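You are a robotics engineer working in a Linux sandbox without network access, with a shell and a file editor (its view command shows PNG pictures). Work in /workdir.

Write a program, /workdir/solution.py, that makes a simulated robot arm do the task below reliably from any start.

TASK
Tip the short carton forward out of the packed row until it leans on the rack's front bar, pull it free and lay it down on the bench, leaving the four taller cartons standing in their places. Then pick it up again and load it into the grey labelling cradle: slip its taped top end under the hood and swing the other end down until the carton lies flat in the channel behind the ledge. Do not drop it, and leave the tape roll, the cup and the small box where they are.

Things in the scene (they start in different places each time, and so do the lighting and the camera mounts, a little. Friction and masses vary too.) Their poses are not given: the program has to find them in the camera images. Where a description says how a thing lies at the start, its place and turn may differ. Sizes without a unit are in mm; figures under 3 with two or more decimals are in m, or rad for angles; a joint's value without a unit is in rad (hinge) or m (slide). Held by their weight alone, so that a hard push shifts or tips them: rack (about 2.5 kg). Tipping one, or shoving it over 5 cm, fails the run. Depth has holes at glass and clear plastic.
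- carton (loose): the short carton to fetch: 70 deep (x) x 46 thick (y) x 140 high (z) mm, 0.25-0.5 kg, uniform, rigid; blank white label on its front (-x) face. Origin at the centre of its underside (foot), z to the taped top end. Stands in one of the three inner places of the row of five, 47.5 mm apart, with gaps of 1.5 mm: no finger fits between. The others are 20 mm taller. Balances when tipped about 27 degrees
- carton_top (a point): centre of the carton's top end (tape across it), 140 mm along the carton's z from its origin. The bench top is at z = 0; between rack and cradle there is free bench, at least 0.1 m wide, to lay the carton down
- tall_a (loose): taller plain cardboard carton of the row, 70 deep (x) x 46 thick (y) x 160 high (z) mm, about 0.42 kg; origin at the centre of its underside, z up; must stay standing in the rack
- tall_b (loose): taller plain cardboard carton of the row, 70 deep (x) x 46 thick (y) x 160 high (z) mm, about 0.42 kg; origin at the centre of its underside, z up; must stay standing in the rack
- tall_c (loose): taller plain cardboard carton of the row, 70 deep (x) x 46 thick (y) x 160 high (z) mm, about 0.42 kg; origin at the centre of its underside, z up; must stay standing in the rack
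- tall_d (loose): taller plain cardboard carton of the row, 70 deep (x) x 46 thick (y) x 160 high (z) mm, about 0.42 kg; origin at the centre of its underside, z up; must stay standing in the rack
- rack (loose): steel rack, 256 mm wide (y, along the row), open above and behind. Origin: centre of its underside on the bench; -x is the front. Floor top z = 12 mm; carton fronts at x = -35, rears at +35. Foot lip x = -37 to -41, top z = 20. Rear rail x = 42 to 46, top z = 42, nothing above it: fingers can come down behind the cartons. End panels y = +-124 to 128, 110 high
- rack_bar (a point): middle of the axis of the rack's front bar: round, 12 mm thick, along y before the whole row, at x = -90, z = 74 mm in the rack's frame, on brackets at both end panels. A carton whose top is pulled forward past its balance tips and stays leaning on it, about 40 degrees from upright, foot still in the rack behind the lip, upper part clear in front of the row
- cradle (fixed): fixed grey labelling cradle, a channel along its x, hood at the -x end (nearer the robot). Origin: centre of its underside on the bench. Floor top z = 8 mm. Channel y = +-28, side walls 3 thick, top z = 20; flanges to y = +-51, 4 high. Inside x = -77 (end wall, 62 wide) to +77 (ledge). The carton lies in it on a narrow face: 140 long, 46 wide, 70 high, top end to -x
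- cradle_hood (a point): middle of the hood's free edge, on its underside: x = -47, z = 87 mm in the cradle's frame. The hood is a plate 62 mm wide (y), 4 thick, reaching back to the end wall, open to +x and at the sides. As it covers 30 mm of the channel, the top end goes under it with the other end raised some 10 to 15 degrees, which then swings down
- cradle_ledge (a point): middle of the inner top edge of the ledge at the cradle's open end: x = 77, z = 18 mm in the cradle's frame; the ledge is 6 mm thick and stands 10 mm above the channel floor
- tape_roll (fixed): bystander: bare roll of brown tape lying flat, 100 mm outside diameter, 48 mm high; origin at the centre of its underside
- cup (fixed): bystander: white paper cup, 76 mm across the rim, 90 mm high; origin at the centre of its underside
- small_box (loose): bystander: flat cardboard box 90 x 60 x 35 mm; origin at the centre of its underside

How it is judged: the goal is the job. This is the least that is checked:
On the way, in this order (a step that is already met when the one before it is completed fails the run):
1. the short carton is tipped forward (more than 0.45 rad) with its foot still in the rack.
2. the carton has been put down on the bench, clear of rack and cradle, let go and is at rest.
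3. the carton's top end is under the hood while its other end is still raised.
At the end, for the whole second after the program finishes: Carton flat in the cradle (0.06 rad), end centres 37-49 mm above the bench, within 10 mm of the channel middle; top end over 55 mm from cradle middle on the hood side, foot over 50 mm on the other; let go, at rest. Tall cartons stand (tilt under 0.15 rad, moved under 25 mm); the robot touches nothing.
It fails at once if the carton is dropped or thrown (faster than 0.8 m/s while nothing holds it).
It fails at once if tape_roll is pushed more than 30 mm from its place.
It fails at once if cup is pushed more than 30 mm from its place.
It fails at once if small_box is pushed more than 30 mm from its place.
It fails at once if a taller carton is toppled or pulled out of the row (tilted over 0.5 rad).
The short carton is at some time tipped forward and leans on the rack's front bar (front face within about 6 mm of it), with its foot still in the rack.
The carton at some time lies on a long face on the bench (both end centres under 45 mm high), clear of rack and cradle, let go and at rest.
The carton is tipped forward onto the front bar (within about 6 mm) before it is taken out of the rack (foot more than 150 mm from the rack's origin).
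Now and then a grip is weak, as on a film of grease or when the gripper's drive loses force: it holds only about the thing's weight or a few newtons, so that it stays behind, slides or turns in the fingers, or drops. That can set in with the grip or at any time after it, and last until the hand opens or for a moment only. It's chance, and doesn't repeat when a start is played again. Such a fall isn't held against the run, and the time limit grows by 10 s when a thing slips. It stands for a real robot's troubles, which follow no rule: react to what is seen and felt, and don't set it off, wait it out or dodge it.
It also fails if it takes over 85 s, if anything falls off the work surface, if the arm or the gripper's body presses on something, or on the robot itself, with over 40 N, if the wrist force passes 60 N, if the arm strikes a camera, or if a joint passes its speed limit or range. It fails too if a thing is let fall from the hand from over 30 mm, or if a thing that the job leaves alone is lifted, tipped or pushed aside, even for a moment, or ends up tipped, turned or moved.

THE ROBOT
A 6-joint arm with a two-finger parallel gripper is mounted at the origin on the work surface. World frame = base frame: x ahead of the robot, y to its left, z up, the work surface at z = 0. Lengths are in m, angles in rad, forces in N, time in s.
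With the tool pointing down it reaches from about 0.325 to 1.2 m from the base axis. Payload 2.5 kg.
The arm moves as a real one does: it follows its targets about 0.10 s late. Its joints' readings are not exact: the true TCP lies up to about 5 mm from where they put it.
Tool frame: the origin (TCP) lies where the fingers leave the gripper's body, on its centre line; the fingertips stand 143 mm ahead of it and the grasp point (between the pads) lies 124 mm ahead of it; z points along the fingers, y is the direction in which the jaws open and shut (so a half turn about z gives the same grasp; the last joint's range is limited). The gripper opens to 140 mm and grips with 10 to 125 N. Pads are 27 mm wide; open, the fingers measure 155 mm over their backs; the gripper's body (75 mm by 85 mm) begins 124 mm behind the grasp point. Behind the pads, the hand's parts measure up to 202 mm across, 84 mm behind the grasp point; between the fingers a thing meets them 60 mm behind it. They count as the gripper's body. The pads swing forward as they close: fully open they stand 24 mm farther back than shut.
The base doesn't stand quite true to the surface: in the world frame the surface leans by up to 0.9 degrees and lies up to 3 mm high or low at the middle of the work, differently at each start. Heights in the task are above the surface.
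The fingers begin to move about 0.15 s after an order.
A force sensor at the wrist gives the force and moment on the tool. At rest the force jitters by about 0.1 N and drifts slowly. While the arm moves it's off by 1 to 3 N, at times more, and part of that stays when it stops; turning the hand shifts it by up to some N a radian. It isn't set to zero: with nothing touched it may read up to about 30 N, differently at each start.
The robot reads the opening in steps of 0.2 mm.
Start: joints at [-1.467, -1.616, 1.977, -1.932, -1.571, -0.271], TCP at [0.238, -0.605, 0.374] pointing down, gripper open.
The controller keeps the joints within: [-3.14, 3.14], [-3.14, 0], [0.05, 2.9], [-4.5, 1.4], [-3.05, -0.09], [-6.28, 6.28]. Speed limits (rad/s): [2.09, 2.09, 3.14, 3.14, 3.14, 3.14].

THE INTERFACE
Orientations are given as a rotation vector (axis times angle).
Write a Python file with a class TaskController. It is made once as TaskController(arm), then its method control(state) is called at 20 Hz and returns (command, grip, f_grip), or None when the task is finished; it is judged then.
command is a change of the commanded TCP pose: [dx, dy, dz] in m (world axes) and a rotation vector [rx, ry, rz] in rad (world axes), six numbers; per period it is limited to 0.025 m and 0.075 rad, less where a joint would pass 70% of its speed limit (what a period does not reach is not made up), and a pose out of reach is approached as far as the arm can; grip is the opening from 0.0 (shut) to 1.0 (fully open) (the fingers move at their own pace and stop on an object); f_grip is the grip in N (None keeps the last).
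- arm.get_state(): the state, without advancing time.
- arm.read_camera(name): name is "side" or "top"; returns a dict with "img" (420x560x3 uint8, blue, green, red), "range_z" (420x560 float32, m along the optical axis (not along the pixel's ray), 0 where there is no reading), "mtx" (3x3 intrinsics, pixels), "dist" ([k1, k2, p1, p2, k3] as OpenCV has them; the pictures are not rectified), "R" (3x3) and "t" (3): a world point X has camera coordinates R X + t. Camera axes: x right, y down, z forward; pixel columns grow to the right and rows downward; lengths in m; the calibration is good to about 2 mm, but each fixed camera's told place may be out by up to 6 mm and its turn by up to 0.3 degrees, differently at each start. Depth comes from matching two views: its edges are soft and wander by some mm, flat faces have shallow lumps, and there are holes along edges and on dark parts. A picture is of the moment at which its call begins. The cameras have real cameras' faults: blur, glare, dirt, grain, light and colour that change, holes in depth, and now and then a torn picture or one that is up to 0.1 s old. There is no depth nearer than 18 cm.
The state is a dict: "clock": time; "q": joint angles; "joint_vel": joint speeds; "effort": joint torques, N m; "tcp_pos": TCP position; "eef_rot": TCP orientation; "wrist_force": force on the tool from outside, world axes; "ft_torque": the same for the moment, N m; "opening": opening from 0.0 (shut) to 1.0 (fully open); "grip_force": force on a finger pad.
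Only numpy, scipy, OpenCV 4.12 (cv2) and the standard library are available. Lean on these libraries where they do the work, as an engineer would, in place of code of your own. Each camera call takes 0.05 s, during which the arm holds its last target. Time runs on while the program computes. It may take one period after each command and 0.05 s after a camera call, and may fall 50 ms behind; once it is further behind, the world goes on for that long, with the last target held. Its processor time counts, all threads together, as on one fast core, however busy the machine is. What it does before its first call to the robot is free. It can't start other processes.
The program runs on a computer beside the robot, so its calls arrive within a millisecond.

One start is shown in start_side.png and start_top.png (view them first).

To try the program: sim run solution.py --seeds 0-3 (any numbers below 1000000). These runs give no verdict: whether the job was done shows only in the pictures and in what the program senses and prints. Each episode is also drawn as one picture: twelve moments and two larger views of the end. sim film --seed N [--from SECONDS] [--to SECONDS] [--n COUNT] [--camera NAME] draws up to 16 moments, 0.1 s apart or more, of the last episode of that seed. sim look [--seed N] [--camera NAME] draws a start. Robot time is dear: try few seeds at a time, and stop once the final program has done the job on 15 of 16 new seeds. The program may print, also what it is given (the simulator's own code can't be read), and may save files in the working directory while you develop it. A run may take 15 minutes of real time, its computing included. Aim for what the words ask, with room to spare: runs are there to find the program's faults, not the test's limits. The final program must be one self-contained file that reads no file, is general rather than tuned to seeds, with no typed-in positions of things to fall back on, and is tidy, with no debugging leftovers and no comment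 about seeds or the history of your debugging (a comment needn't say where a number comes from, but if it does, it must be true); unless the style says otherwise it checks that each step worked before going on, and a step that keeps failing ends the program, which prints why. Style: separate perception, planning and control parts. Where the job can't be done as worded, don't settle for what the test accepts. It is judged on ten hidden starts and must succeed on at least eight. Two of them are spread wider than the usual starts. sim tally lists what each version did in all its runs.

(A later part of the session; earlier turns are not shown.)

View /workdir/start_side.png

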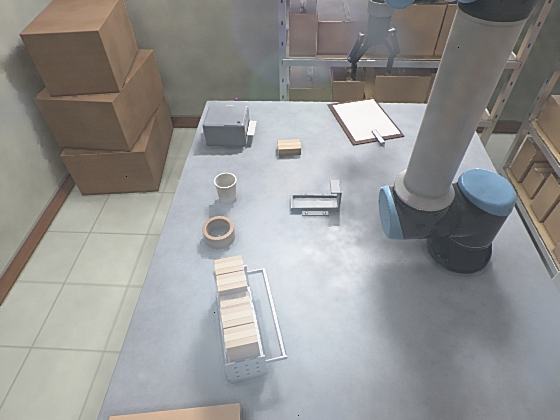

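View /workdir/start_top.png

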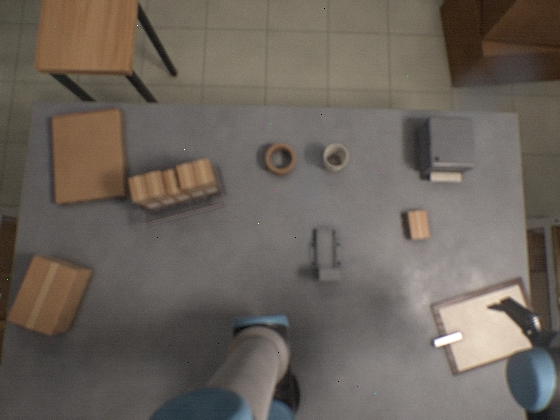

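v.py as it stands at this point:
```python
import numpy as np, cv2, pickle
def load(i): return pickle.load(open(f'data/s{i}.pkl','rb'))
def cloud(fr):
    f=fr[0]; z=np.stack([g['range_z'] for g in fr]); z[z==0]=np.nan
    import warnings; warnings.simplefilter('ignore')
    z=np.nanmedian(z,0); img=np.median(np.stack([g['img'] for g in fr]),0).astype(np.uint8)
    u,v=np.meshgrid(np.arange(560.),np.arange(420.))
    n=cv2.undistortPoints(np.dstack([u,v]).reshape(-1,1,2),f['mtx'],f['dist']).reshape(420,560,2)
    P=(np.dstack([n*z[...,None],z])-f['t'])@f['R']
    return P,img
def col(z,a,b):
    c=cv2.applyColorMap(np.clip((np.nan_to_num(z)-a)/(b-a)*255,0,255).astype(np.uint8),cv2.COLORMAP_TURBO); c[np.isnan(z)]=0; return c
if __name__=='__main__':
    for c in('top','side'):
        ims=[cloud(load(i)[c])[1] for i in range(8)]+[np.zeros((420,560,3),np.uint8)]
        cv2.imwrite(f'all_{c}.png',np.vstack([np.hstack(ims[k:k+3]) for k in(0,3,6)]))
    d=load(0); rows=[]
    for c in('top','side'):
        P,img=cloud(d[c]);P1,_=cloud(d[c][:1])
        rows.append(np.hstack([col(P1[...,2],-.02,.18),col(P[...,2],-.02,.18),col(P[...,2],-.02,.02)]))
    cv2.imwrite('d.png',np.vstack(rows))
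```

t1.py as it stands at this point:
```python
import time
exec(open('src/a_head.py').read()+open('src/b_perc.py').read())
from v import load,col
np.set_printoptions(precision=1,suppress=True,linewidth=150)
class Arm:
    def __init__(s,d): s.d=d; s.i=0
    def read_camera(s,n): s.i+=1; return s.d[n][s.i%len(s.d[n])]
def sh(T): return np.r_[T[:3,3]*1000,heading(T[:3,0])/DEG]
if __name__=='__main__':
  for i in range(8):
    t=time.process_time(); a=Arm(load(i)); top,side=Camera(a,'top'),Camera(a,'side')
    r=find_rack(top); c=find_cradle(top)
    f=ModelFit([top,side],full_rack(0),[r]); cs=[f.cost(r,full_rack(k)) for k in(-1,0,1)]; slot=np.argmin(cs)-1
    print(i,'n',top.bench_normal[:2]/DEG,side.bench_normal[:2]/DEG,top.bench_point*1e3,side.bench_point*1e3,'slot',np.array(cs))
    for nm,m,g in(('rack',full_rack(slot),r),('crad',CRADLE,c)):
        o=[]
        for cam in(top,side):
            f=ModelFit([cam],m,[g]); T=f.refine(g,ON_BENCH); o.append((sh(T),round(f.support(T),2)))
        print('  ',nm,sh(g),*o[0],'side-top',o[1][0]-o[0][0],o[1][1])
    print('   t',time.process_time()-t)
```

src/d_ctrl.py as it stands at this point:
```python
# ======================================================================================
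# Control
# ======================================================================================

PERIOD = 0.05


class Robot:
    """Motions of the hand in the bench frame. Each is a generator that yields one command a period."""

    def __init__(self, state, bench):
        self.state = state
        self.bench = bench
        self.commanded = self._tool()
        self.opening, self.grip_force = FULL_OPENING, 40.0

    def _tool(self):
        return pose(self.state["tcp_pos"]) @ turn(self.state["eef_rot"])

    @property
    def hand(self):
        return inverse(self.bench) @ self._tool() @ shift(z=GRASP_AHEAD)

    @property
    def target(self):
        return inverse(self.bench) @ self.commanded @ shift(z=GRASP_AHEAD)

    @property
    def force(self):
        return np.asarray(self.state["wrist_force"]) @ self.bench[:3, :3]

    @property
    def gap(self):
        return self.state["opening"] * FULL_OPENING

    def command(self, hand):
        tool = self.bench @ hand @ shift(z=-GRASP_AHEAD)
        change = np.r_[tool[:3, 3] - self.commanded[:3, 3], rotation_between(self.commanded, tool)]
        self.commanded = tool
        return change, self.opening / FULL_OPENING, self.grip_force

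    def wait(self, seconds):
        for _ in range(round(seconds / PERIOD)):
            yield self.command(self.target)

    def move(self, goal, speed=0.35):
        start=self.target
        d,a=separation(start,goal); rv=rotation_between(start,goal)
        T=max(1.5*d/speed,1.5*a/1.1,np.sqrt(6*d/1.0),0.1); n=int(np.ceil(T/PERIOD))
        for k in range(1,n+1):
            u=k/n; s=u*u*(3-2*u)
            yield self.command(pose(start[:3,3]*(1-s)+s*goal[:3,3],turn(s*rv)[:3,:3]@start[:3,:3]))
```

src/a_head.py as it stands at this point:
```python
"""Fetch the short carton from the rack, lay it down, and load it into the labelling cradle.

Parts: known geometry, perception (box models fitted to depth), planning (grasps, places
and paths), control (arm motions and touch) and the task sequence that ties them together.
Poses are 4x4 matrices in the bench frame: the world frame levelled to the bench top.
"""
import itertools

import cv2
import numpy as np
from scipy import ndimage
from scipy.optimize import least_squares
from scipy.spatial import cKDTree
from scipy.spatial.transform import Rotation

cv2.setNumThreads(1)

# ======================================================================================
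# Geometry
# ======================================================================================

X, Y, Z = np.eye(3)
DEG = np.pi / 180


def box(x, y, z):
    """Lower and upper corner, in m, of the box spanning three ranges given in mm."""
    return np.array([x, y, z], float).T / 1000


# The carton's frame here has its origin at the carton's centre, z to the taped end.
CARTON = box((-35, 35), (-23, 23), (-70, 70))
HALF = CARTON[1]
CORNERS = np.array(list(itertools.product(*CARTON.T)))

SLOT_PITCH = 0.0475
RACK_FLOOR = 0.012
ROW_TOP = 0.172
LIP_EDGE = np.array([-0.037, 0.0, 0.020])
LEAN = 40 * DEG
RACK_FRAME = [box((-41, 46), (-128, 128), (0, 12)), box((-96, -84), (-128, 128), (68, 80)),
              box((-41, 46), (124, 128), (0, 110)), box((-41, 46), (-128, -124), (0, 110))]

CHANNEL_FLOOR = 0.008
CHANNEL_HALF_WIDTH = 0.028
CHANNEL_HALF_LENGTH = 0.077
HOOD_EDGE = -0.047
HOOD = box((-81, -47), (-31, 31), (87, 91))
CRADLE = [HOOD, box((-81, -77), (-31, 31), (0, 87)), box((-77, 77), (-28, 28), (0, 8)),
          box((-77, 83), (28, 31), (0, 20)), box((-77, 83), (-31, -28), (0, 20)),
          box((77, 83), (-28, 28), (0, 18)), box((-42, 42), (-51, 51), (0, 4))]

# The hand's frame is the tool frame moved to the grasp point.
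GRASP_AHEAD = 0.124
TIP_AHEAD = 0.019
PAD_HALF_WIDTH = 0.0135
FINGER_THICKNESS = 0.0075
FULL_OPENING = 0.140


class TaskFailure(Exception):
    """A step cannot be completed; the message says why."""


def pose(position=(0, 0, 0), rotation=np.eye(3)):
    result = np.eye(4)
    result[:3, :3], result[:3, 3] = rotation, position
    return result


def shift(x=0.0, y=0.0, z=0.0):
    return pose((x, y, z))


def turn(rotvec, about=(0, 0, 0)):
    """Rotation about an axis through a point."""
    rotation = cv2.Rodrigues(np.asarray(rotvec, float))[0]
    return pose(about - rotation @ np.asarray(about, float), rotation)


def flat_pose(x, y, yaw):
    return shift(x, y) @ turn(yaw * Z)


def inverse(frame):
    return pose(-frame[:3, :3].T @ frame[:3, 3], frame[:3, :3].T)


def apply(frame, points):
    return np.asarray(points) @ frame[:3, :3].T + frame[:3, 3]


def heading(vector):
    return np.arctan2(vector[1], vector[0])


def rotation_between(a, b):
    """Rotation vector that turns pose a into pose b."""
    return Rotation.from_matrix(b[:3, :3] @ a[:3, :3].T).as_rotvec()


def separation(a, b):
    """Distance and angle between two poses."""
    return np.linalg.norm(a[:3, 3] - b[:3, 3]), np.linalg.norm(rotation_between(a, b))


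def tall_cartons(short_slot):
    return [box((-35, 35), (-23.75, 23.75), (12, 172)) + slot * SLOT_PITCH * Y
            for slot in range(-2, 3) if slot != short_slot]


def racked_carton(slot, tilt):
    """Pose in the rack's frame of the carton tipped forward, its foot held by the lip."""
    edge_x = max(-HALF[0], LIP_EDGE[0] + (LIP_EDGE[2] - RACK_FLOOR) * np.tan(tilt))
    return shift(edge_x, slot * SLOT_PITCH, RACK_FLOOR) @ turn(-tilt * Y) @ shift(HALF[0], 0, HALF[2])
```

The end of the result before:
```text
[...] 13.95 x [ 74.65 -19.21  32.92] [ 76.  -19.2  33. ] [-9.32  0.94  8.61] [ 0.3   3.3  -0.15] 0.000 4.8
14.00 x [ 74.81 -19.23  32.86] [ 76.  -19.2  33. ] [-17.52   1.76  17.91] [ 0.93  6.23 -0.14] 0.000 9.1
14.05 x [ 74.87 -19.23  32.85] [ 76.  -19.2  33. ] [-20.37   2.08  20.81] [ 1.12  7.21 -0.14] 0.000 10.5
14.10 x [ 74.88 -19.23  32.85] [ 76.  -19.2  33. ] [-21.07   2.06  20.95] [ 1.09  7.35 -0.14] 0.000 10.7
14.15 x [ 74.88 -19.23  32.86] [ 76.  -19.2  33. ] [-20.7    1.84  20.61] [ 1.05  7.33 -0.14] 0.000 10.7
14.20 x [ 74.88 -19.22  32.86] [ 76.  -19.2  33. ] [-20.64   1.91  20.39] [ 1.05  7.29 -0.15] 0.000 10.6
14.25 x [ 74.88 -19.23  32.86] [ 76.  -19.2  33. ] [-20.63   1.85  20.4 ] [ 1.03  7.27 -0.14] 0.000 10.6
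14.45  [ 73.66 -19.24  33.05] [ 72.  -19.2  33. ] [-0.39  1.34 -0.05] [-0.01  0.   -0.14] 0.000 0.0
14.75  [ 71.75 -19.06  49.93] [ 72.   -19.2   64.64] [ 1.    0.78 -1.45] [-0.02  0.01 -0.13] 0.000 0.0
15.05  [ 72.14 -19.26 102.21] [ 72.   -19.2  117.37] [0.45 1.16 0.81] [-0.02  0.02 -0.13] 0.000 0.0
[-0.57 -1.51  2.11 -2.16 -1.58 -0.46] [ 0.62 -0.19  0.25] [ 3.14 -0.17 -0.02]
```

```bash
cd /workdir; cat > src/b2_scene.py <<'E'
class Scene:
    """Where the rack, the cradle and the clutter are, and the means to follow the carton."""

    def __init__(self, arm):
        self.cameras = self.top, self.side = Camera(arm, "top"), Camera(arm, "side")
        rack, cradle = find_rack(self.top), find_cradle(self.top)
        fit = ModelFit([self.top], full_rack(0), [rack])
        self.slot = min((-1, 0, 1), key=lambda slot: fit.cost(rack, full_rack(slot)))
        self.rack, self.cradle = self._align_cameras([(full_rack(self.slot), rack), (CRADLE, cradle)])
        self.fixtures = [(RACK_FRAME + tall_cartons(self.slot), self.rack), (CRADLE, self.cradle)]
        self.cloud = self.top.points()[np.isfinite(self.top.depth)]
        for camera in self.cameras:
            self._store_backdrop(camera)

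    def _align_cameras(self, models):
        """Shift both cameras to the mean of what they see, and return the models' poses."""
        seen = [np.mean([ModelFit([camera], boxes, [guess], 12).refine(guess, ON_BENCH)[:3, 3]
                         for boxes, guess in models], axis=0) for camera in self.cameras]
        corrections = [pose(np.mean(seen, axis=0) - place) for place in seen]
        for camera, correction in zip(self.cameras, corrections):
            camera.pose = correction @ camera.pose
        return [ModelFit(self.cameras, boxes, [guess], 12).refine(corrections[0] @ guess, ON_BENCH)
                for boxes, guess in models]

    def _store_backdrop(self, camera):
        """Keep the first depth picture, with the short carton painted out."""
        corners = np.array(list(itertools.product((-0.1, 0.1), (-0.14, 0.14), (0, ROW_TOP))))
        for boxes, frame in self.fixtures:
            window = camera.window(apply(frame, corners), 2)
            camera.backdrop[window] = camera.render(boxes, frame, window)
        carton = camera.render([CARTON], self.racked(0), np.s_[:, :]) < camera.backdrop
        keep = ~ndimage.binary_dilation(carton, iterations=2) & (camera.points()[..., 2] < 0.25)
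        camera.backdrop[keep] = camera.depth[keep]

    def racked(self, tilt):
        return self.rack @ racked_carton(self.slot, tilt)

    def capture(self):
        for camera in self.cameras:
            camera.capture(3)

    def match_carton(self, guesses, freedoms):
        """The carton's pose, refined from the best of the guesses; None if it is not seen there."""
        fit = ModelFit(self.cameras, [CARTON], guesses)
        best = min(guesses, key=fit.cost)
        fit = ModelFit(self.cameras, [CARTON], [best], 10)
        best = fit.refine(best, freedoms)
        return best if fit.support(best) > 0.7 else None

    def search_carton(self):
        """The carton's pose, up to its symmetry, wherever it lies; None if it is not seen."""
        points = self.top.points()
        new = (self.top.depth < self.top.backdrop - 0.02) & (np.abs(points[..., 2] - 0.12) < 0.1)
        new &= np.hypot(points[..., 0], points[..., 1]) > 0.22
        found = []
        for blob in sorted(blobs(points, ndimage.binary_opening(new, iterations=2), 100), key=len)[-3:]:
            centre, _, _, along = footprint(blob)
            height = np.percentile(blob[:, 2], 60)
            guesses = [flat_pose(*centre, along) @ shift(z=height - 2 * rest[2, 3]) @ rest @ turn(tilt * Y)
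                       for rest, tilts in ((ON_EDGE, (-0.7, 0, 0.7)), (ON_SIDE, (0,)), (ON_END, (0,)))
                       for tilt in tilts]
            fit = ModelFit(self.cameras, [CARTON], guesses)
            best = min((fit.refine(guess, FREE) for guess in sorted(guesses, key=fit.cost)[:2]), key=fit.cost)
            found.append((fit.support(best), best))
        support, best = max(found, key=lambda item: item[0], default=(0, None))
        return best if support > 0.6 else None


E
python3 - <<'E'
s=open('src/a_head.py').read()
s+='''# The carton at rest on the bench: on a narrow face (top end to -x), on a wide face, on its foot.
ON_EDGE = shift(z=HALF[0]) @ turn(-90 * DEG * Y)
ON_SIDE = shift(z=HALF[1]) @ turn(-90 * DEG * Y) @ turn(90 * DEG * Z)
ON_END = shift(z=HALF[2])
HALF_TURN = turn(np.pi * Z)
END_FOR_END = turn(np.pi * X)
SYMMETRIES = [np.eye(4), HALF_TURN, END_FOR_END, END_FOR_END @ HALF_TURN]
POINTING_DOWN = turn(np.pi * X)


'''
open('src/a_head.py','w').write(s)
E
cat > src/c_plan.py <<'E'
# ======================================================================================
# Planning
# ======================================================================================

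# Grasps: the hand's pose in the carton's frame.
SLANT_GRASP = shift(0.003, 0, 0.032) @ turn(LEAN * Y) @ POINTING_DOWN
MIDDLE_GRASP = shift(0.007) @ turn(90 * DEG * Y) @ POINTING_DOWN
WIDE_GRASP = turn(90 * DEG * Z) @ shift(0.007, 0, 0.025) @ turn(45 * DEG * Y) @ POINTING_DOWN

JAW_ROOM = 0.032
MAX_TOOL_TILT = 58 * DEG
LOADING_TILT = 12 * DEG
TRAVEL_HEIGHT = 0.23

# The arm's build, as far as it limits where the wrist can be.
WRIST_BEHIND = 0.341
SHOULDER_HEIGHT = 0.181
WRIST_SIDEWAYS = 0.174
WRIST_LINK = 0.12
WRIST_RADIUS = 0.07


def tool_tilt(hand):
    return np.arccos(np.clip(-hand[2, 2], -1, 1))


def lowest_point(carton):
    return apply(carton, CORNERS)[:, 2].min()


def grasp_width(in_hand):
    return 2 * HALF[np.argmax(np.abs(in_hand[1, :3]))]


def settled(carton):
    """The carton's pose made level on the bench, or None if it does not rest on a face there."""
    axis = np.argmax(np.abs(carton[2, :3]))
    up = carton[:3, axis] * np.sign(carton[2, axis])
    if up[2] < np.cos(8 * DEG) or abs(carton[2, 3] - HALF[axis]) > 0.007:
        return None
    level = Rotation.align_vectors([Z], [up])[0].as_matrix()
    return pose((*carton[:2, 3], HALF[axis]), level @ carton[:3, :3])


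def pushing_hand(slot, tilt):
    """Hand in the rack's frame whose shut fingertips touch the carton's rear face near its top."""
    contact = apply(racked_carton(slot, tilt), (HALF[0], 0, HALF[2] - 0.016))
    return pose(contact + (PAD_HALF_WIDTH, 0, TIP_AHEAD)) @ POINTING_DOWN


def loading_carton(nose, lift, tilt):
    """Carton in the cradle's frame: its foremost edge at x = nose, its lowest edge lifted off the floor."""
    edge = shift(nose + 2 * HALF[0] * np.sin(tilt), 0, CHANNEL_FLOOR + lift)
    return edge @ turn(-tilt * Y) @ shift(HALF[2]) @ ON_EDGE


def lattice(corners, spacing):
    """Points that fill a box."""
    axes = [np.linspace(a, b, int(np.ceil((b - a) / spacing)) + 1) for a, b in corners.T]
    return np.stack(np.meshgrid(*axes), axis=-1).reshape(-1, 3)


def hand_points(opening):
    """Points, in the hand's frame, on its fingers, its linkage and its body."""
    jaw = 500 * opening
    knuckle = 66 + jaw / 2
    parts = [box((-14, 14), (jaw, jaw + 10), (-45, 19)), box((-14, 14), (-jaw - 10, -jaw), (-45, 19)),
             box((-18, 18), (-knuckle, knuckle), (-100, -70)), box((-38, 38), (-43, 43), (-230, -124))]
    return np.vstack([lattice(part, 0.04) for part in parts])


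def interpolate(start, goal, shares):
    rotation = rotation_between(start, goal)
    return [pose(start[:3, 3] + share * (goal[:3, 3] - start[:3, 3]),
                 turn(share * rotation)[:3, :3] @ start[:3, :3]) for share in shares]


def wrist_joints(hand):
    """Centres of the wrist's three housings, or None if the arm cannot take this pose with ease."""
    wrist = hand[:3, 3] - WRIST_BEHIND * hand[:3, 2]
    radius = np.hypot(*wrist[:2])
    if radius < 0.28 or tool_tilt(hand) > MAX_TOOL_TILT + 2 * DEG:
        return None
    base = heading(wrist) - np.arcsin(WRIST_SIDEWAYS / radius)
    left = np.array([-np.sin(base), np.cos(base), 0])
    link = np.cross(left, hand[:3, 2])
    inner = wrist + WRIST_LINK * link / np.linalg.norm(link)
    forearm_end = inner - WRIST_SIDEWAYS * left
    if not 0.27 < np.linalg.norm(forearm_end - SHOULDER_HEIGHT * Z) < 1.1:
        return None
    return np.array([wrist, inner, forearm_end])


class Planner:
    """Chooses grasps, places and paths over a height map of everything but the short carton."""

    CELL = 0.005
    ORIGIN = np.array([-0.2, -1.2])
    SHAPE = np.array([300, 480])
    MARGINS = (0.045, 0.02, 0.0)

    def __init__(self, scene):
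        self.scene = scene
        cloud = scene.cloud[in_reach(scene.cloud) & (scene.cloud[:, 2] < 0.22)]
        clutter = cloud[cloud[:, 2] > 0.012]
        for boxes, frame in scene.fixtures:
            local = apply(inverse(frame), clutter)
            low, high = np.min(boxes, axis=(0, 1)) - 0.025, np.max(boxes, axis=(0, 1)) + 0.025
            clutter = clutter[~((local > low) & (local < high)).all(axis=1)]
        lids = [apply(frame, lattice(np.array([[*b[0, :2], b[1, 2]], b[1]]), 0.003))
                for boxes, frame in scene.fixtures for b in boxes]
        solid = np.vstack([clutter] + lids)
        heights = np.zeros(self.SHAPE, np.float32)
        np.maximum.at(heights, self._cells(solid), solid[:, 2])
        self.heights = {margin: cv2.dilate(heights, self._disc(margin)) for margin in self.MARGINS}
        bench = np.zeros(self.SHAPE, np.uint8)
        bench[self._cells(cloud[np.abs(cloud[:, 2]) < 0.007])] = 1
        bench = cv2.morphologyEx(bench, cv2.MORPH_CLOSE, self._disc(0.01))
        self.room = ndimage.distance_transform_edt((bench > 0) & (heights == 0)) * self.CELL

    def _disc(self, radius):
        return cv2.getStructuringElement(cv2.MORPH_ELLIPSE, (2 * round(radius / self.CELL) + 1,) * 2)

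    def _cells(self, points):
        cells = np.clip(((points[..., :2] - self.ORIGIN) / self.CELL).astype(int), 0, self.SHAPE - 1)
        return cells[..., 0], cells[..., 1]

    def _above(self, points, margin):
        """Which points clear the bench, and clear obstacles by a margin."""
        heights = self.heights[margin][self._cells(points)]
        return points[..., 2] > np.where(heights > 0, heights + margin / 2, -0.005)

    def is_free(self, hand, body, margin):
        joints = wrist_joints(hand)
        return (joints is not None and self._above(joints - WRIST_RADIUS * Z, self.MARGINS[0]).all()
                and self._above(apply(hand, body), margin).all())

    def route(self, start, goal, opening, in_hand=None):
        """Waypoints of the lowest clear way: straight up if need be, across, and straight down."""
        body = hand_points(opening)
        if in_hand is not None:
            body = np.vstack([body, apply(in_hand, lattice(CARTON, 0.025))])
        for level in np.arange(min(start[2, 3], goal[2, 3]), 0.42, 0.025):
            first, last = (shift(z=max(0, level - end[2, 3])) @ end for end in (start, goal))
            distance, angle = separation(first, last)
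            shares = np.linspace(0, 1, 2 + int(distance / 0.025 + angle / 0.2))
            if all(self.is_free(hand, body, self.MARGINS[1]) for hand in interpolate(first, last, shares)):
                return [first, last, goal]
        return None

    def choose_grasp(self, carton, grasps):
        """The roomiest, then most upright, of the grasps and their mirror images."""
        for margin in self.MARGINS[1:]:
            options = [carton @ symmetry @ grasp for grasp in grasps for symmetry in SYMMETRIES]
            for hand in sorted(options, key=tool_tilt):
                body = hand_points(grasp_width(inverse(hand) @ carton) + JAW_ROOM)
                if all(self.is_free(hand @ shift(z=-back), body, margin) for back in (0, 0.04, 0.08)):
                    return hand
        raise TaskFailure("the carton lies where the hand cannot take it")

    @staticmethod
    def resting_hand(in_hand):
        """Hand, jaws level, that rests the carton at the origin: lying if the wrist allows, else upright."""
        for axis, slack in ((0, 6 * DEG), (2, np.pi)):
            direction = in_hand[:3, axis] * np.copysign(1, in_hand[2, axis])
            pitch = -np.arctan2(direction[0], direction[2])
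            if abs(direction[1]) < 0.5 and abs(pitch) < MAX_TOOL_TILT + slack:
                break
        hand = POINTING_DOWN @ turn(np.clip(pitch, -MAX_TOOL_TILT, MAX_TOOL_TILT) * Y)
        carton = hand @ in_hand
        return shift(*-carton[:2, 3], -lowest_point(carton)) @ hand

    def choose_place(self, start, in_hand, hover):
        """Waypoints to a pose at which the carton hovers over free bench, in view and near its way."""
        rest = self.resting_hand(in_hand)
        outline = apply(rest @ in_hand, lattice(CARTON, 0.05))
        cradle = self.scene.cradle
        spots = lattice(box((-350, 350), (-350, 350), (0, 0)), 0.025) + start[:3, 3] * (1, 1, 0)
        spots = spots[self.room[self._cells(spots)] > 0.045]
        towards_camera = self.scene.side.pose[:3, 3] - spots
        sight = spots + HALF[0] * Z + np.linspace(0, 0.2, 12)[:, None, None] * towards_camera
        spot_cost = (np.linalg.norm(spots[:, :2] - start[:2, 3], axis=1)
                     + 0.5 * np.linalg.norm(spots - cradle[:3, 3], axis=1)
                     + 0.15 * ~self._above(sight, 0.0).all(axis=0))
        options = []
        for yaw in np.arange(0, 360, 15) * DEG:
            spin = turn(yaw * Z)
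            room = self.room[self._cells(spots[:, None] + apply(spin, outline))].min(axis=1)
            turn_to_cradle = np.arccos(np.clip(-(spin @ rest @ in_hand)[:3, 2] @ cradle[:3, 0], -1, 1))
            cost = (spot_cost + 6 * np.maximum(0.07 - room, 0)
                    + 0.08 * (separation(start, spin @ rest)[1] + turn_to_cradle))
            wrists = spots + apply(spin @ rest, -WRIST_BEHIND * Z)
            usable = (room > 0.022) & (np.hypot(*wrists.T[:2]) > 0.36) & (np.hypot(*spots.T[:2]) > 0.38)
            options += zip(cost[usable], spots[usable, 0], spots[usable, 1], itertools.repeat(yaw))
        width = grasp_width(in_hand)
        body = hand_points(width + JAW_ROOM)
        for _, x, y, yaw in sorted(options):
            hand = flat_pose(x, y, yaw) @ rest
            needed = (hand, hand @ shift(z=-0.04), flat_pose(x, y, yaw) @ ON_EDGE @ MIDDLE_GRASP)
            if all(self.is_free(each, body, self.MARGINS[1]) for each in needed):
                waypoints = self.route(start, shift(z=hover) @ hand, width, in_hand)
                if waypoints:
                    return waypoints
        raise TaskFailure("there is no free place to put the carton down")


E
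cat > src/d_ctrl.py <<'E'
# ======================================================================================
# Control
# ======================================================================================

PERIOD = 0.05
ARM_LAG = 0.1
TURN_SPEED = 1.2
ACCELERATION = 1.2
SENSOR_BEHIND = 0.345
BUMP_FORCE = 14.0


class Setback(Exception):
    """A step went wrong in a way that another try may put right."""


class Robot:
    """Motions of the hand in the bench frame. Each is a generator that yields one command a period."""

    def __init__(self, state, bench):
        self.state = state
        self.bench = bench
        self.commanded = self._tool()
        self.opening, self.grip_force = FULL_OPENING, 30.0
        self.held_width = None

    def _tool(self):
        return pose(self.state["tcp_pos"]) @ turn(self.state["eef_rot"])

    @property
    def hand(self):
        return inverse(self.bench) @ self._tool() @ shift(z=GRASP_AHEAD)

    @property
    def target(self):
        return inverse(self.bench) @ self.commanded @ shift(z=GRASP_AHEAD)

    @property
    def force(self):
        return np.asarray(self.state["wrist_force"]) @ self.bench[:3, :3]

    @property
    def side_force(self):
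        """Force across the fingers, taken from the wrist moment, which is far quieter than the force."""
        return np.cross(self.state["ft_torque"], self._tool()[:3, 2]) @ self.bench[:3, :3] / SENSOR_BEHIND

    @property
    def gap(self):
        return self.state["opening"] * FULL_OPENING

    def nearer_twin(self, hand):
        """The pose or its half turn, whichever needs less turning and leaves the last joint room."""
        def cost(option):
            spin = rotation_between(self.target, option)[2]
            last_joint = self.state["q"][5] - spin + heading(option[:3, 3]) - heading(self.target[:3, 3])
            return abs(spin) + 10 * max(0, abs(last_joint) - 2.2)
        return min((hand, hand @ HALF_TURN), key=cost)

    def step(self, hand):
        tool = self.bench @ hand @ shift(z=-GRASP_AHEAD)
        change = np.r_[tool[:3, 3] - self.commanded[:3, 3], rotation_between(self.commanded, tool)]
        self.commanded = tool
        yield change, self.opening / FULL_OPENING, self.grip_force
        if self.held_width and self.gap < self.held_width - 0.012:
            self.opening, self.held_width = self.held_width + JAW_ROOM, None
            raise Setback("the carton slipped out of the fingers")

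    def wait(self, seconds):
        for _ in range(round(seconds / PERIOD)):
            yield from self.step(self.target)

    def follow(self, poses, limit=BUMP_FORCE):
        """Pass through one pose a period; on a bump, step back and report it."""
        baseline, trail = self.force, [self.hand]
        for hand in poses:
            yield from self.step(hand)
            trail.append(self.hand)
            push = self.force - baseline
            if np.linalg.norm(push) > limit:
                retreat = pose(0.002 * push / np.linalg.norm(push)) @ trail[max(len(trail) - 3, 0)]
                distance, angle = separation(self.target, retreat)
                count = 1 + int(max(distance / 0.02, angle / 0.06))
                for back in interpolate(self.target, retreat, np.arange(1, count + 1) / count):
                    yield from self.step(back)
                raise Setback(f"unexpected contact of {np.linalg.norm(push):.0f} N")

    def move(self, goal, speed=0.4, limit=BUMP_FORCE):
        """Go straight to a pose, starting and stopping smoothly."""
        distance, angle = separation(self.target, goal)
        duration = max(1.5 * distance / speed, 1.5 * angle / TURN_SPEED,
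                       1.5 * (distance + GRASP_AHEAD * angle) / 0.48,
                       np.sqrt(6 * (distance + GRASP_AHEAD * angle) / ACCELERATION))
        if duration > 0.01:
            yield from self.follow(interpolate(self.target, goal, smooth_shares(duration)), limit)

    def travel(self, waypoints, speed=0.4):
        """Go through waypoints in free space, and make up what the arm's speed limits cut off."""
        for waypoint in waypoints:
            for _ in range(3):
                yield from self.move(waypoint, speed)
                for _ in range(8):
                    distance, angle = separation(self.hand, waypoint)
                    arrived = distance < 0.0008 and angle < 0.004
                    if arrived:
                        break
                    yield from self.wait(PERIOD)
                if arrived:
                    break
                self.commanded = self._tool()
            else:
                raise Setback("the arm does not reach its goal")

    def touch(self, direction, reach, speed, threshold, back_off):
        """Creep until a force opposes, then back off at once. Returns where the hand touched, or None."""
        across = abs(direction @ self.hand[:3, 2]) < 0.4

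        def reading():
            return (self.side_force if across else self.force) @ direction

        yield from self.wait(ARM_LAG)
        readings = []
        for _ in range(3):
            yield from self.wait(PERIOD)
            readings.append(reading())
        baseline = self.force
        for _ in range(round(reach / speed / PERIOD)):
            yield from self.step(pose(direction * speed * PERIOD) @ self.target)
            if np.median(readings) - reading() > threshold or np.linalg.norm(self.force - baseline) > 8:
                place = self.hand[:3, 3]
                if back_off:
                    yield from self.step(pose(place - back_off * direction, self.target[:3, :3]))
                return place
        return None

    def touch_down(self, reach, back_off):
        return (yield from self.touch(-Z, reach, 0.006, 2.0, back_off))

    def grip(self, width, force):
        """Close on a thing, giving way sideways so that it is not pushed off its place."""
        self.grip_force = force
        yield from self.wait(2 * ARM_LAG)
        jaws, baseline = self.target[:3, 1], self.side_force
        closed_for = 0
        for _ in range(40):
            self.opening = max(self.opening - 0.003, 0) if self.gap > width + 0.003 else 0
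            push = (self.side_force - baseline) @ jaws
            give = np.sign(push) * np.clip(0.0002 * (abs(push) - 0.5), 0, 0.0006)
            yield from self.step(pose(give * jaws) @ self.target)
            closed_for += self.gap < width + 0.003
            if closed_for >= 8 and abs(push) < 1.5:
                break
        if abs(self.gap - width) > 0.005:
            yield from self.release(width + JAW_ROOM)
            raise Setback("the fingers did not close on the carton")
        self.held_width = width

    def release(self, opening):
        self.opening, self.held_width = opening, None
        for _ in range(20):
            yield from self.wait(PERIOD)
            if self.gap > opening - 0.004:
                break


def smooth_shares(duration):
    """Share of the way done at each period of a motion that starts and ends at rest."""
    count = int(np.ceil(duration / PERIOD))
    time = np.arange(1, count + 1) / count
    return time * time * (3 - 2 * time)


E
cat > src/e_task.py <<'E'
# ======================================================================================
# Task sequence
# ======================================================================================

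class TaskController:
    """Looks at how the carton lies, does the step that this calls for, and looks again."""

    TRIES = 4

    def __init__(self, arm):
        self.scene = Scene(arm)
        self.planner = Planner(self.scene)
        normal = np.mean([camera.bench_normal for camera in self.scene.cameras], axis=0)
        middle = (self.scene.rack[:3, 3] + self.scene.cradle[:3, 3]) / 2
        self.robot = Robot(arm.get_state(), inverse(levelling(normal, middle)))
        self.cradle = self.scene.cradle
        self.rack = self.scene.rack
        self.carton = self.scene.racked(0)
        self.in_hand = None
        self.laid_down = False
        self.commands = self.run()

    def control(self, state):
        self.robot.state = state
        try:
            return next(self.commands, None)
        except TaskFailure as failure:
            self.report(f"giving up: {failure}")
            return None

    def report(self, message):
        print(f"[{self.robot.state['clock']:5.1f} s] {message}")

    def run(self):
        tries = collections.Counter()
        step = self.feel_cradle
        while step:
            name = step.__name__.replace("_", " ")
            tries[name] += 1
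            if tries[name] > self.TRIES:
                raise TaskFailure(f"the step '{name}' keeps failing")
            self.report(name)
            try:
                following = yield from step()
                tries["look"] = 0
            except Setback as setback:
                self.report(f"setback: {setback}")
                if step == self.feel_cradle:
                    following = step
                else:
                    following = self.recover_hold if self.robot.held_width else self.look
            step = following
        self.report("done: the carton lies in the cradle")

    def go_to(self, goal):
        robot = self.robot
        in_hand = self.in_hand if robot.held_width else None
        waypoints = self.planner.route(robot.target, goal, max(robot.gap, robot.opening), in_hand)
        if waypoints is None:
            raise TaskFailure("there is no clear way for the hand")
        yield from robot.travel(waypoints)

    # ---- Seeing how the carton lies ----------------------------------------------------

    def in_slot(self, carton):
        local = inverse(self.scene.racked(0)) @ carton
        return abs(local[1, 3]) < 0.015 and abs(local[0, 3]) < 0.1 and abs(local[1, 1]) > 0.97

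    def in_channel(self, carton):
        local = inverse(self.cradle) @ carton
        return (abs(local[1, 3]) < 0.012 and abs(local[0, 3] - 0.03) < 0.06 and local[2, 3] < 0.08
                and abs(local[1, 1]) > 0.98 and local[0, 2] < -0.85)

    def is_loaded(self, carton):
        local = inverse(self.cradle) @ carton
        return self.in_channel(carton) and abs(local[0, 3]) < 0.011 and abs(local[2, 2]) < 0.05

    def look(self):
        """Find the carton and return the step that it calls for."""
        scene, seen = self.scene, None
        if self.in_hand is None:
            scene.capture()
            if self.in_slot(self.carton):
                guesses = [self.carton] + [scene.racked(tilt) for tilt in (0, LEAN / 2, LEAN)]
                seen = scene.match_carton(guesses, IN_PLANE)
            else:
                seen = scene.match_carton([self.carton], IN_PLANE if self.in_channel(self.carton) else ON_BENCH)
                if seen is not None and separation(seen, self.carton)[0] > 0.015:
                    seen = None
        else:
            self.carton, self.in_hand = self.robot.hand @ self.in_hand, None
        self.carton = (yield from self.search()) if seen is None else seen

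        if self.in_slot(self.carton):
            return self.tip_carton if abs(self.carton[2, 2]) > np.cos(30 * DEG) else self.pull_free
        if self.in_channel(self.carton) and self.laid_down:
            return None if self.is_loaded(self.carton) else self.regrip_in_cradle
        resting = settled(self.carton)
        if resting is None:
            return self.turn_over
        self.carton = resting
        return self.pick_up if abs(resting[2, 0]) > 0.9 else self.turn_over

    def search(self):
        """Take the arm out of the cameras' way and find a carton that is not where it should be."""
        robot, nadir = self.robot, self.scene.top.pose[:3, 3]
        yield from robot.release(max(robot.opening, robot.gap))
        aside = flat_pose(nadir[0], min(nadir[1], self.carton[1, 3]) - 0.25, heading(robot.target[:3, 1]) + np.pi / 2)
        yield from self.go_to(aside @ shift(z=0.3) @ POINTING_DOWN)
        self.scene.capture()
        seen = self.scene.search_carton()
        if seen is None:
            raise Setback("the carton is not to be seen")
        return min((seen @ symmetry for symmetry in SYMMETRIES), key=lambda c: separation(c, self.carton)[1])

    def check_hold(self):
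        """See whether the carton has slid or turned in the fingers, and if so take note and say so."""
        self.scene.capture()
        yield from self.robot.wait(PERIOD)
        hand = self.robot.hand
        expected = hand @ self.in_hand
        guesses = [shift(z=-sag) @ hand @ turn(angle * DEG * Y) @ self.in_hand
                   for sag in (0, 0.025) for angle in range(-90, 91, 15)]
        seen = self.scene.match_carton(guesses, IN_PLANE if abs(self.in_hand[1, 1]) > 0.7 else (1, 2, 3))
        if seen is None:
            return False
        distance, angle = separation(seen, expected)
        if distance < 0.009 and angle < 5 * DEG:
            return False
        self.report(f"the carton has moved in the fingers by {1000 * distance:.0f} mm, {angle / DEG:.0f} degrees")
        self.in_hand = inverse(hand) @ seen
        return True

    # ---- Steps ---------------------------------------------------------------------------

    def feel_cradle(self):
        """Touch the channel's floor, ledge and a wall: the cameras alone are too coarse for its play."""
        robot, cradle = self.robot, self.cradle
        along, across = cradle[:3, 0], cradle[:3, 1]

        def felt(place):
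            if place is None:
                raise Setback("the cradle is not where it was seen")
            return apply(inverse(cradle), place)

        robot.opening = 0
        start = robot.nearer_twin(cradle @ shift(0.04, 0, CHANNEL_FLOOR + TIP_AHEAD) @ POINTING_DOWN)
        yield from self.go_to(shift(z=0.1) @ start)
        yield from robot.move(shift(z=0.009) @ start, 0.15, 8)
        floor = felt((yield from robot.touch_down(0.02, 0.004)))
        yield from robot.wait(PERIOD)
        ledge = felt((yield from robot.touch(along, 0.045, 0.016, 1.0, 0.006)))
        outer = felt((yield from robot.touch(across, 0.042, 0.016, 1.0, 0.007)))
        yield from robot.move(pose(-0.065 * along) @ robot.target, 0.15, 8)
        inner = felt((yield from robot.touch(across, 0.02, 0.016, 1.0, 0.007)))
        yield from robot.move(pose(0.03 * Z - 0.005 * across) @ robot.target)

        skew = turn(heading(outer - inner) * Z)
        if abs(heading(outer - inner)) > 7 * DEG:
            raise Setback("the cradle's wall does not run as it was seen")
        true = cradle @ skew @ shift(ledge @ skew[:3, 0] + PAD_HALF_WIDTH - CHANNEL_HALF_LENGTH,
                                     outer @ skew[:3, 1] + FINGER_THICKNESS - CHANNEL_HALF_WIDTH,
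                                     floor[2] - TIP_AHEAD - CHANNEL_FLOOR)
        # The offset between sight and touch holds for the whole bench, the turn for the cradle only.
        robot.bench = robot.bench @ pose(true[:3, 3] - cradle[:3, 3])
        self.cradle = cradle @ skew
        return self.tip_carton

    def tip_carton(self):
        """Reach down behind the carton with shut fingers and push its top forward past its balance."""
        robot, slot = self.robot, self.scene.slot
        forward = -self.rack[:3, 0]
        robot.opening = 0
        contact = robot.nearer_twin(self.rack @ pushing_hand(slot, 0))
        behind = pose(-0.016 * forward) @ contact
        yield from self.go_to(shift(z=TRAVEL_HEIGHT - behind[2, 3]) @ behind)
        yield from robot.move(behind, 0.15, 8)
        place = yield from robot.touch(forward, 0.028, 0.02, 0.4, 0)
        if place is not None:
            error = np.clip((place - contact[:3, 3]) @ forward, -0.008, 0.008)
            self.rack = pose(error * forward) @ self.rack
        path = [pose((self.rack @ pushing_hand(slot, tilt))[:3, 3], contact[:3, :3])
                for tilt in 35 * DEG * smooth_shares(2.0)]
        reached = robot.target[:3, 3] @ forward
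        yield from robot.follow([hand for hand in path if hand[:3, 3] @ forward > reached], 9)
        yield from robot.move(shift(z=0.04) @ robot.target)
        return self.look

    def take(self, hand, force):
        """Come in along the fingers to a grasp and close on the carton."""
        robot = self.robot
        hand = robot.nearer_twin(hand)
        in_hand = inverse(hand) @ self.carton
        robot.opening = grasp_width(in_hand) + JAW_ROOM
        yield from self.go_to(hand @ shift(z=-0.09))
        yield from robot.release(robot.opening)
        yield from robot.move(hand, 0.12, 8)
        yield from robot.grip(grasp_width(in_hand), force)
        self.in_hand = in_hand

    def pull_free(self):
        """Take the leaning carton by its sides and draw it out over the bar."""
        distance, angle = separation(self.carton, self.scene.racked(LEAN))
        if distance < 0.008 and angle < 5 * DEG:
            self.carton = self.rack @ racked_carton(self.scene.slot, LEAN)
        local = apply(inverse(self.rack) @ self.carton, SLANT_GRASP[:3, 3])
        yield from self.take(self.rack @ shift(min(local[0], -0.062), *local[1:]) @ POINTING_DOWN, 30.0)
        yield from self.robot.move(shift(z=0.012) @ self.robot.target, 0.05)
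        yield from self.robot.move(pose(self.rack[:3, :3] @ (-0.085, 0, 0.1)) @ self.robot.target, 0.15)
        return self.put_down

    def turn_over(self):
        """Take a carton that has come to rest on a wrong face, or askew, so as to put it down anew."""
        if abs(self.carton[2, 1]) > 0.75:
            grasps = [WIDE_GRASP]
        else:
            grasps = [SLANT_GRASP, MIDDLE_GRASP]
        yield from self.take(self.planner.choose_grasp(self.carton, grasps), 30.0)
        yield from self.robot.move(shift(z=0.05) @ self.robot.target, 0.15)
        return self.put_down

    def put_down(self):
        """Carry the carton to free bench, lower it until it touches, and let go."""
        robot, hover = self.robot, 0.025
        yield from self.check_hold()
        for _ in range(3):
            yield from robot.travel(self.planner.choose_place(robot.target, self.in_hand, hover), 0.3)
            if not (yield from self.check_hold()):
                break
        yield from robot.move(shift(z=0.006 - lowest_point(robot.target @ self.in_hand)) @ robot.target, 0.05, 6)
        if (yield from robot.touch_down(0.02, 0.001)) is None:
            raise Setback("the carton did not meet the bench")
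        yield from self.let_go()
        resting = settled(self.carton)
        self.carton = self.carton if resting is None else resting
        return self.look

    def let_go(self):
        robot = self.robot
        self.carton, self.in_hand = robot.hand @ self.in_hand, None
        yield from robot.release(robot.held_width + JAW_ROOM)
        yield from robot.move(shift(z=0.065) @ robot.target @ shift(z=-0.035), 0.25)

    def pick_up(self):
        """Take the lying carton over its middle and bring it, foot raised, into the channel's open part."""
        robot = self.robot
        self.laid_down = True
        if self.carton[2, 0] < 0:
            self.carton = self.carton @ HALF_TURN
        yield from self.take(self.planner.choose_grasp(self.carton, [MIDDLE_GRASP]), 40.0)
        yield from robot.move(shift(z=0.04) @ robot.target, 0.15)
        yield from self.go_to(self.loading_hand(HOOD_EDGE + 0.03, 0.03, LOADING_TILT))
        if (yield from self.check_hold()):
            return self.put_down
        yield from robot.move(self.loading_hand(HOOD_EDGE + 0.015, 0.005, LOADING_TILT), 0.04, 6)
        return self.load_cradle

    def loading_hand(self, nose, lift, tilt):
        return self.cradle @ loading_carton(nose, lift, tilt) @ inverse(self.in_hand)

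    def load_cradle(self):
        """Feel the floor, slide the top end under the hood to the end wall, and swing the foot down."""
        robot, inward = self.robot, -self.cradle[:3, 0]
        lift, nose = 0.002, 0.004 - CHANNEL_HALF_LENGTH

        def correct(place, expected, direction, what):
            """Put down to the carton's place in the fingers what a touch differs from the plan."""
            if place is None:
                raise Setback(f"the carton did not meet the cradle's {what}")
            error = (expected[:3, 3] - place) @ direction
            self.in_hand = pose(error * direction @ expected[:3, :3]) @ self.in_hand

        place = yield from robot.touch_down(0.01, 0.002)
        correct(place, self.loading_hand(0, 0, LOADING_TILT), Z, "floor")
        yield from robot.move(self.loading_hand(0.011 - CHANNEL_HALF_LENGTH, lift, LOADING_TILT), 0.04, 6)
        place = yield from robot.touch(inward, 0.022, 0.012, 1.5, 0.004)
        correct(place, self.loading_hand(-CHANNEL_HALF_LENGTH, lift, LOADING_TILT), inward, "end wall")
        yield from robot.wait(2 * ARM_LAG)
        yield from robot.follow([self.loading_hand(nose, lift, LOADING_TILT * (1 - share))
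                                 for share in smooth_shares(1.3)], 6)
        yield from robot.touch_down(0.005, 0.0005)
        yield from self.let_go()
        return self.look

    def regrip_in_cradle(self):
        """Take a carton that rests partly in the channel and bring it back to the start of loading."""
        if self.carton[2, 0] < 0:
            self.carton = self.carton @ HALF_TURN
        local = inverse(self.cradle) @ self.carton
        nose, tilt = apply(local, CORNERS)[:, 0].min(), -np.arcsin(local[2, 2])
        self.carton = self.cradle @ loading_carton(nose, 0, tilt)
        yield from self.take(self.carton @ MIDDLE_GRASP, 40.0)
        yield from self.robot.move(self.loading_hand(nose + 0.005, 0.003, LOADING_TILT), 0.03, 10)
        yield from self.robot.move(self.loading_hand(HOOD_EDGE + 0.015, 0.005, LOADING_TILT), 0.05, 8)
        return self.load_cradle

    def recover_hold(self):
        """After a bump with the carton in hand: let go if it is supported, else put it down."""
        yield from self.robot.wait(2 * ARM_LAG)
        yield from self.check_hold()
        carton = self.robot.hand @ self.in_hand
        low = lowest_point(carton)
        if (self.in_channel(carton) and low < 0.02) or (self.in_slot(carton) and low < 0.03):
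            yield from self.let_go()
            return self.look
        yield from self.robot.move(shift(z=0.03) @ self.robot.target, 0.1)
        return self.put_down
E
sed -i 's/^import itertools/import collections\nimport itertools/; /cKDTree/d' src/a_head.py
cat > src/dbg.py <<'E'


import pickle, time
np.set_printoptions(precision=1,suppress=True,linewidth=150)
_TC=TaskController; _ev=[]; _caps=[]
def _sh(T): return np.r_[T[:3,3]*1e3,Rotation.from_matrix(T[:3,:3]).as_rotvec()/DEG]
_m=Scene.match_carton
def _mc(s,g,f):
    r=_m(s,g,f); ref=g[6] if len(g)>20 else g[-1]
    print('     match',None if r is None else _sh(inverse(ref)@r),'sup %.2f'%_ev[-1]); return r
Scene.match_carton=_mc
_sc=Scene.search_carton
def _sc2(s):
    r=_sc(s); print('     search',None if r is None else (r[:3,3]*1e3,r[2,:3]*10),'sup %.2f'%_ev[-1]); return r
Scene.search_carton=_sc2
_s=ModelFit.support
def _sup(s,f): r=_s(s,f); _ev.append(r); return r
ModelFit.support=_sup
class _Arm:
    def __init__(s,a): s.a=a; s.t=0
    def get_state(s): return s.a.get_state()
    def read_camera(s,n): f=s.a.read_camera(n); _caps.append((s.t,n,f)); return f
class TaskController(_TC):
    def __init__(s,arm):
        s.a=_Arm(arm); super().__init__(s.a); s.log=[]; s.tag=''; s.b0=s.robot.bench
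        print('rack',_sh(s.rack),s.scene.slot,'cradle',_sh(s.cradle))
    def report(s,m):
        s.tag=m; x=''
        if m=='tip carton': x=(_sh(inverse(s.b0)@s.robot.bench)[:3],_sh(inverse(s.scene.cradle)@s.cradle)[5:])
        if m=='pull free': x=_sh(inverse(s.scene.rack)@s.rack)[:1]
        if m in('pick up','turn over'): x=(s.carton[:3,3]*1e3,s.carton[:3,2]*10)
        if m.startswith('done'): x=_sh(inverse(s.cradle@ON_EDGE)@s.carton)
        super().report(m+' '+str(x).replace('array',''))
    def control(s,st):
        s.a.t=st['clock']; r=super().control(st)
        s.log.append((s.tag,st,s.robot.hand,s.robot.target,s.robot.opening))
        if r is None:
            key='%d_%d'%tuple(s.scene.rack[:2,3]*1e3); print('log',key)
            pickle.dump(dict(log=s.log,caps=_caps,rack=s.rack,cradle=s.cradle),open('data/r_%s.pkl'%key,'wb'))
        return r
E
cat > mk.sh <<'E'
cat src/a_head.py src/b_perc.py src/b2_scene.py src/c_plan.py src/d_ctrl.py src/e_task.py > solution.py; cat solution.py src/dbg.py > dev.py
E
sh mk.sh; cat > t3.py <<'E'
import time
from solution import *
from v import load
np.set_printoptions(precision=2,suppress=True,linewidth=150)
class Arm:
    def __init__(s,d): s.d=d; s.i=0
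    def read_camera(s,n): s.i+=1; return s.d[n][s.i%len(s.d[n])]
    def get_state(s): return s.d['st']
for i in range(8):
    t=time.process_time(); c=TaskController(Arm(load(i))); t1=time.process_time()
    h=c.scene.racked(LEAN)@SLANT_GRASP; ih=inverse(SLANT_GRASP)
    st=pose(c.rack[:3,:3]@(-.085,0,.112))@h
    w=c.planner.choose_place(st,ih,0.025)
    print(i,'%.2f %.2f'%(t1-t,time.process_time()-t1),st[:3,3],[x[:3,3] for x in w],w[-1][:3,2],(w[-1]@ih)[:3,2],c.cradle[:2,3])
E
OPENBLAS_NUM_THREADS=1 python3 t3.py
```

```text
0 0.37 0.02 [0.51 0.07 0.23] [array([0.51, 0.07, 0.23]), array([0.42, 0.1 , 0.11]), array([0.42, 0.1 , 0.06])] [ 0.38 -0.66 -0.64] [-0.5   0.87 -0.  ] [ 0.48 -0.12]
1 0.33 0.02 [0.49 0.07 0.23] [array([0.49, 0.07, 0.23]), array([ 0.4 , -0.03,  0.06]), array([ 0.4 , -0.03,  0.06])] [ 0.38  0.66 -0.64] [-0.5  -0.87 -0.  ] [ 0.55 -0.17]
2 0.30 0.02 [0.42 0.17 0.23] [array([0.42, 0.17, 0.23]), array([0.33, 0.22, 0.11]), array([0.33, 0.22, 0.06])] [ 0.38 -0.66 -0.64] [-0.5   0.87 -0.  ] [ 0.63 -0.14]
3 0.33 0.25 [0.31 0.19 0.23] [array([0.31, 0.19, 0.29]), array([ 0.49, -0.08,  0.29]), array([ 0.49, -0.08,  0.06])] [ 0.54  0.54 -0.64] [-0.71 -0.71 -0.  ] [ 0.42 -0.32]
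4 0.34 0.02 [0.36 0.31 0.23] [array([0.36, 0.31, 0.23]), array([0.27, 0.32, 0.11]), array([0.27, 0.32, 0.06])] [ 0.38 -0.66 -0.64] [-0.5   0.87 -0.  ] [ 0.47 -0.28]
5 0.28 0.02 [0.43 0.17 0.23] [array([0.43, 0.17, 0.23]), array([0.34, 0.2 , 0.09]), array([0.34, 0.2 , 0.06])] [ 0.38 -0.66 -0.64] [-0.5   0.87 -0.  ] [ 0.47 -0.14]
6 0.27 0.02 [0.51 0.02 0.23] [array([0.51, 0.02, 0.23]), array([0.46, 0.05, 0.14]), array([0.46, 0.05, 0.06])] [ 0.2  -0.74 -0.64] [-0.26  0.97 -0.  ] [ 0.59 -0.16]
7 0.30 0.03 [0.32 0.29 0.23] [array([0.32, 0.29, 0.23]), array([0.26, 0.37, 0.14]), array([0.26, 0.37, 0.06])] [ 0.2  -0.74 -0.64] [-0.26  0.97 -0.  ] [ 0.4  -0.24]
```

```bash
cd /workdir; sh mk.sh; sim run dev.py --seeds 1
```

```text
seed 1: ran (19.93 s, 0.18 s of it while the program computed)
  peaks (forces smoothed over 0.04 s; joint_speed as a share of its limit): {'wrist_N': 20.54, 'joint_speed': 0.32}
  printed:
    rack [623.2 158.5   0.    0.    0.   16.4] -1 cradle [ 548.8 -174.3    0.     0.     0.    -7.9]
    [  0.8 s] feel cradle 
    [ 10.7 s] setback: unexpected contact of 8 N 
    [ 10.7 s] feel cradle 
    [ 10.9 s] setback: unexpected contact of 16 N 
    [ 10.9 s] feel cradle 
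    [ 11.0 s] setback: unexpected contact of 14 N 
    [ 11.0 s] feel cradle 
    [ 18.6 s] setback: unexpected contact of 9 N 
    [ 18.6 s] giving up: the step 'feel cradle' keeps failing 
    log 623_158
seed 1 drawn, picture: /workdir/pics/film_10_1.png
1 run
```

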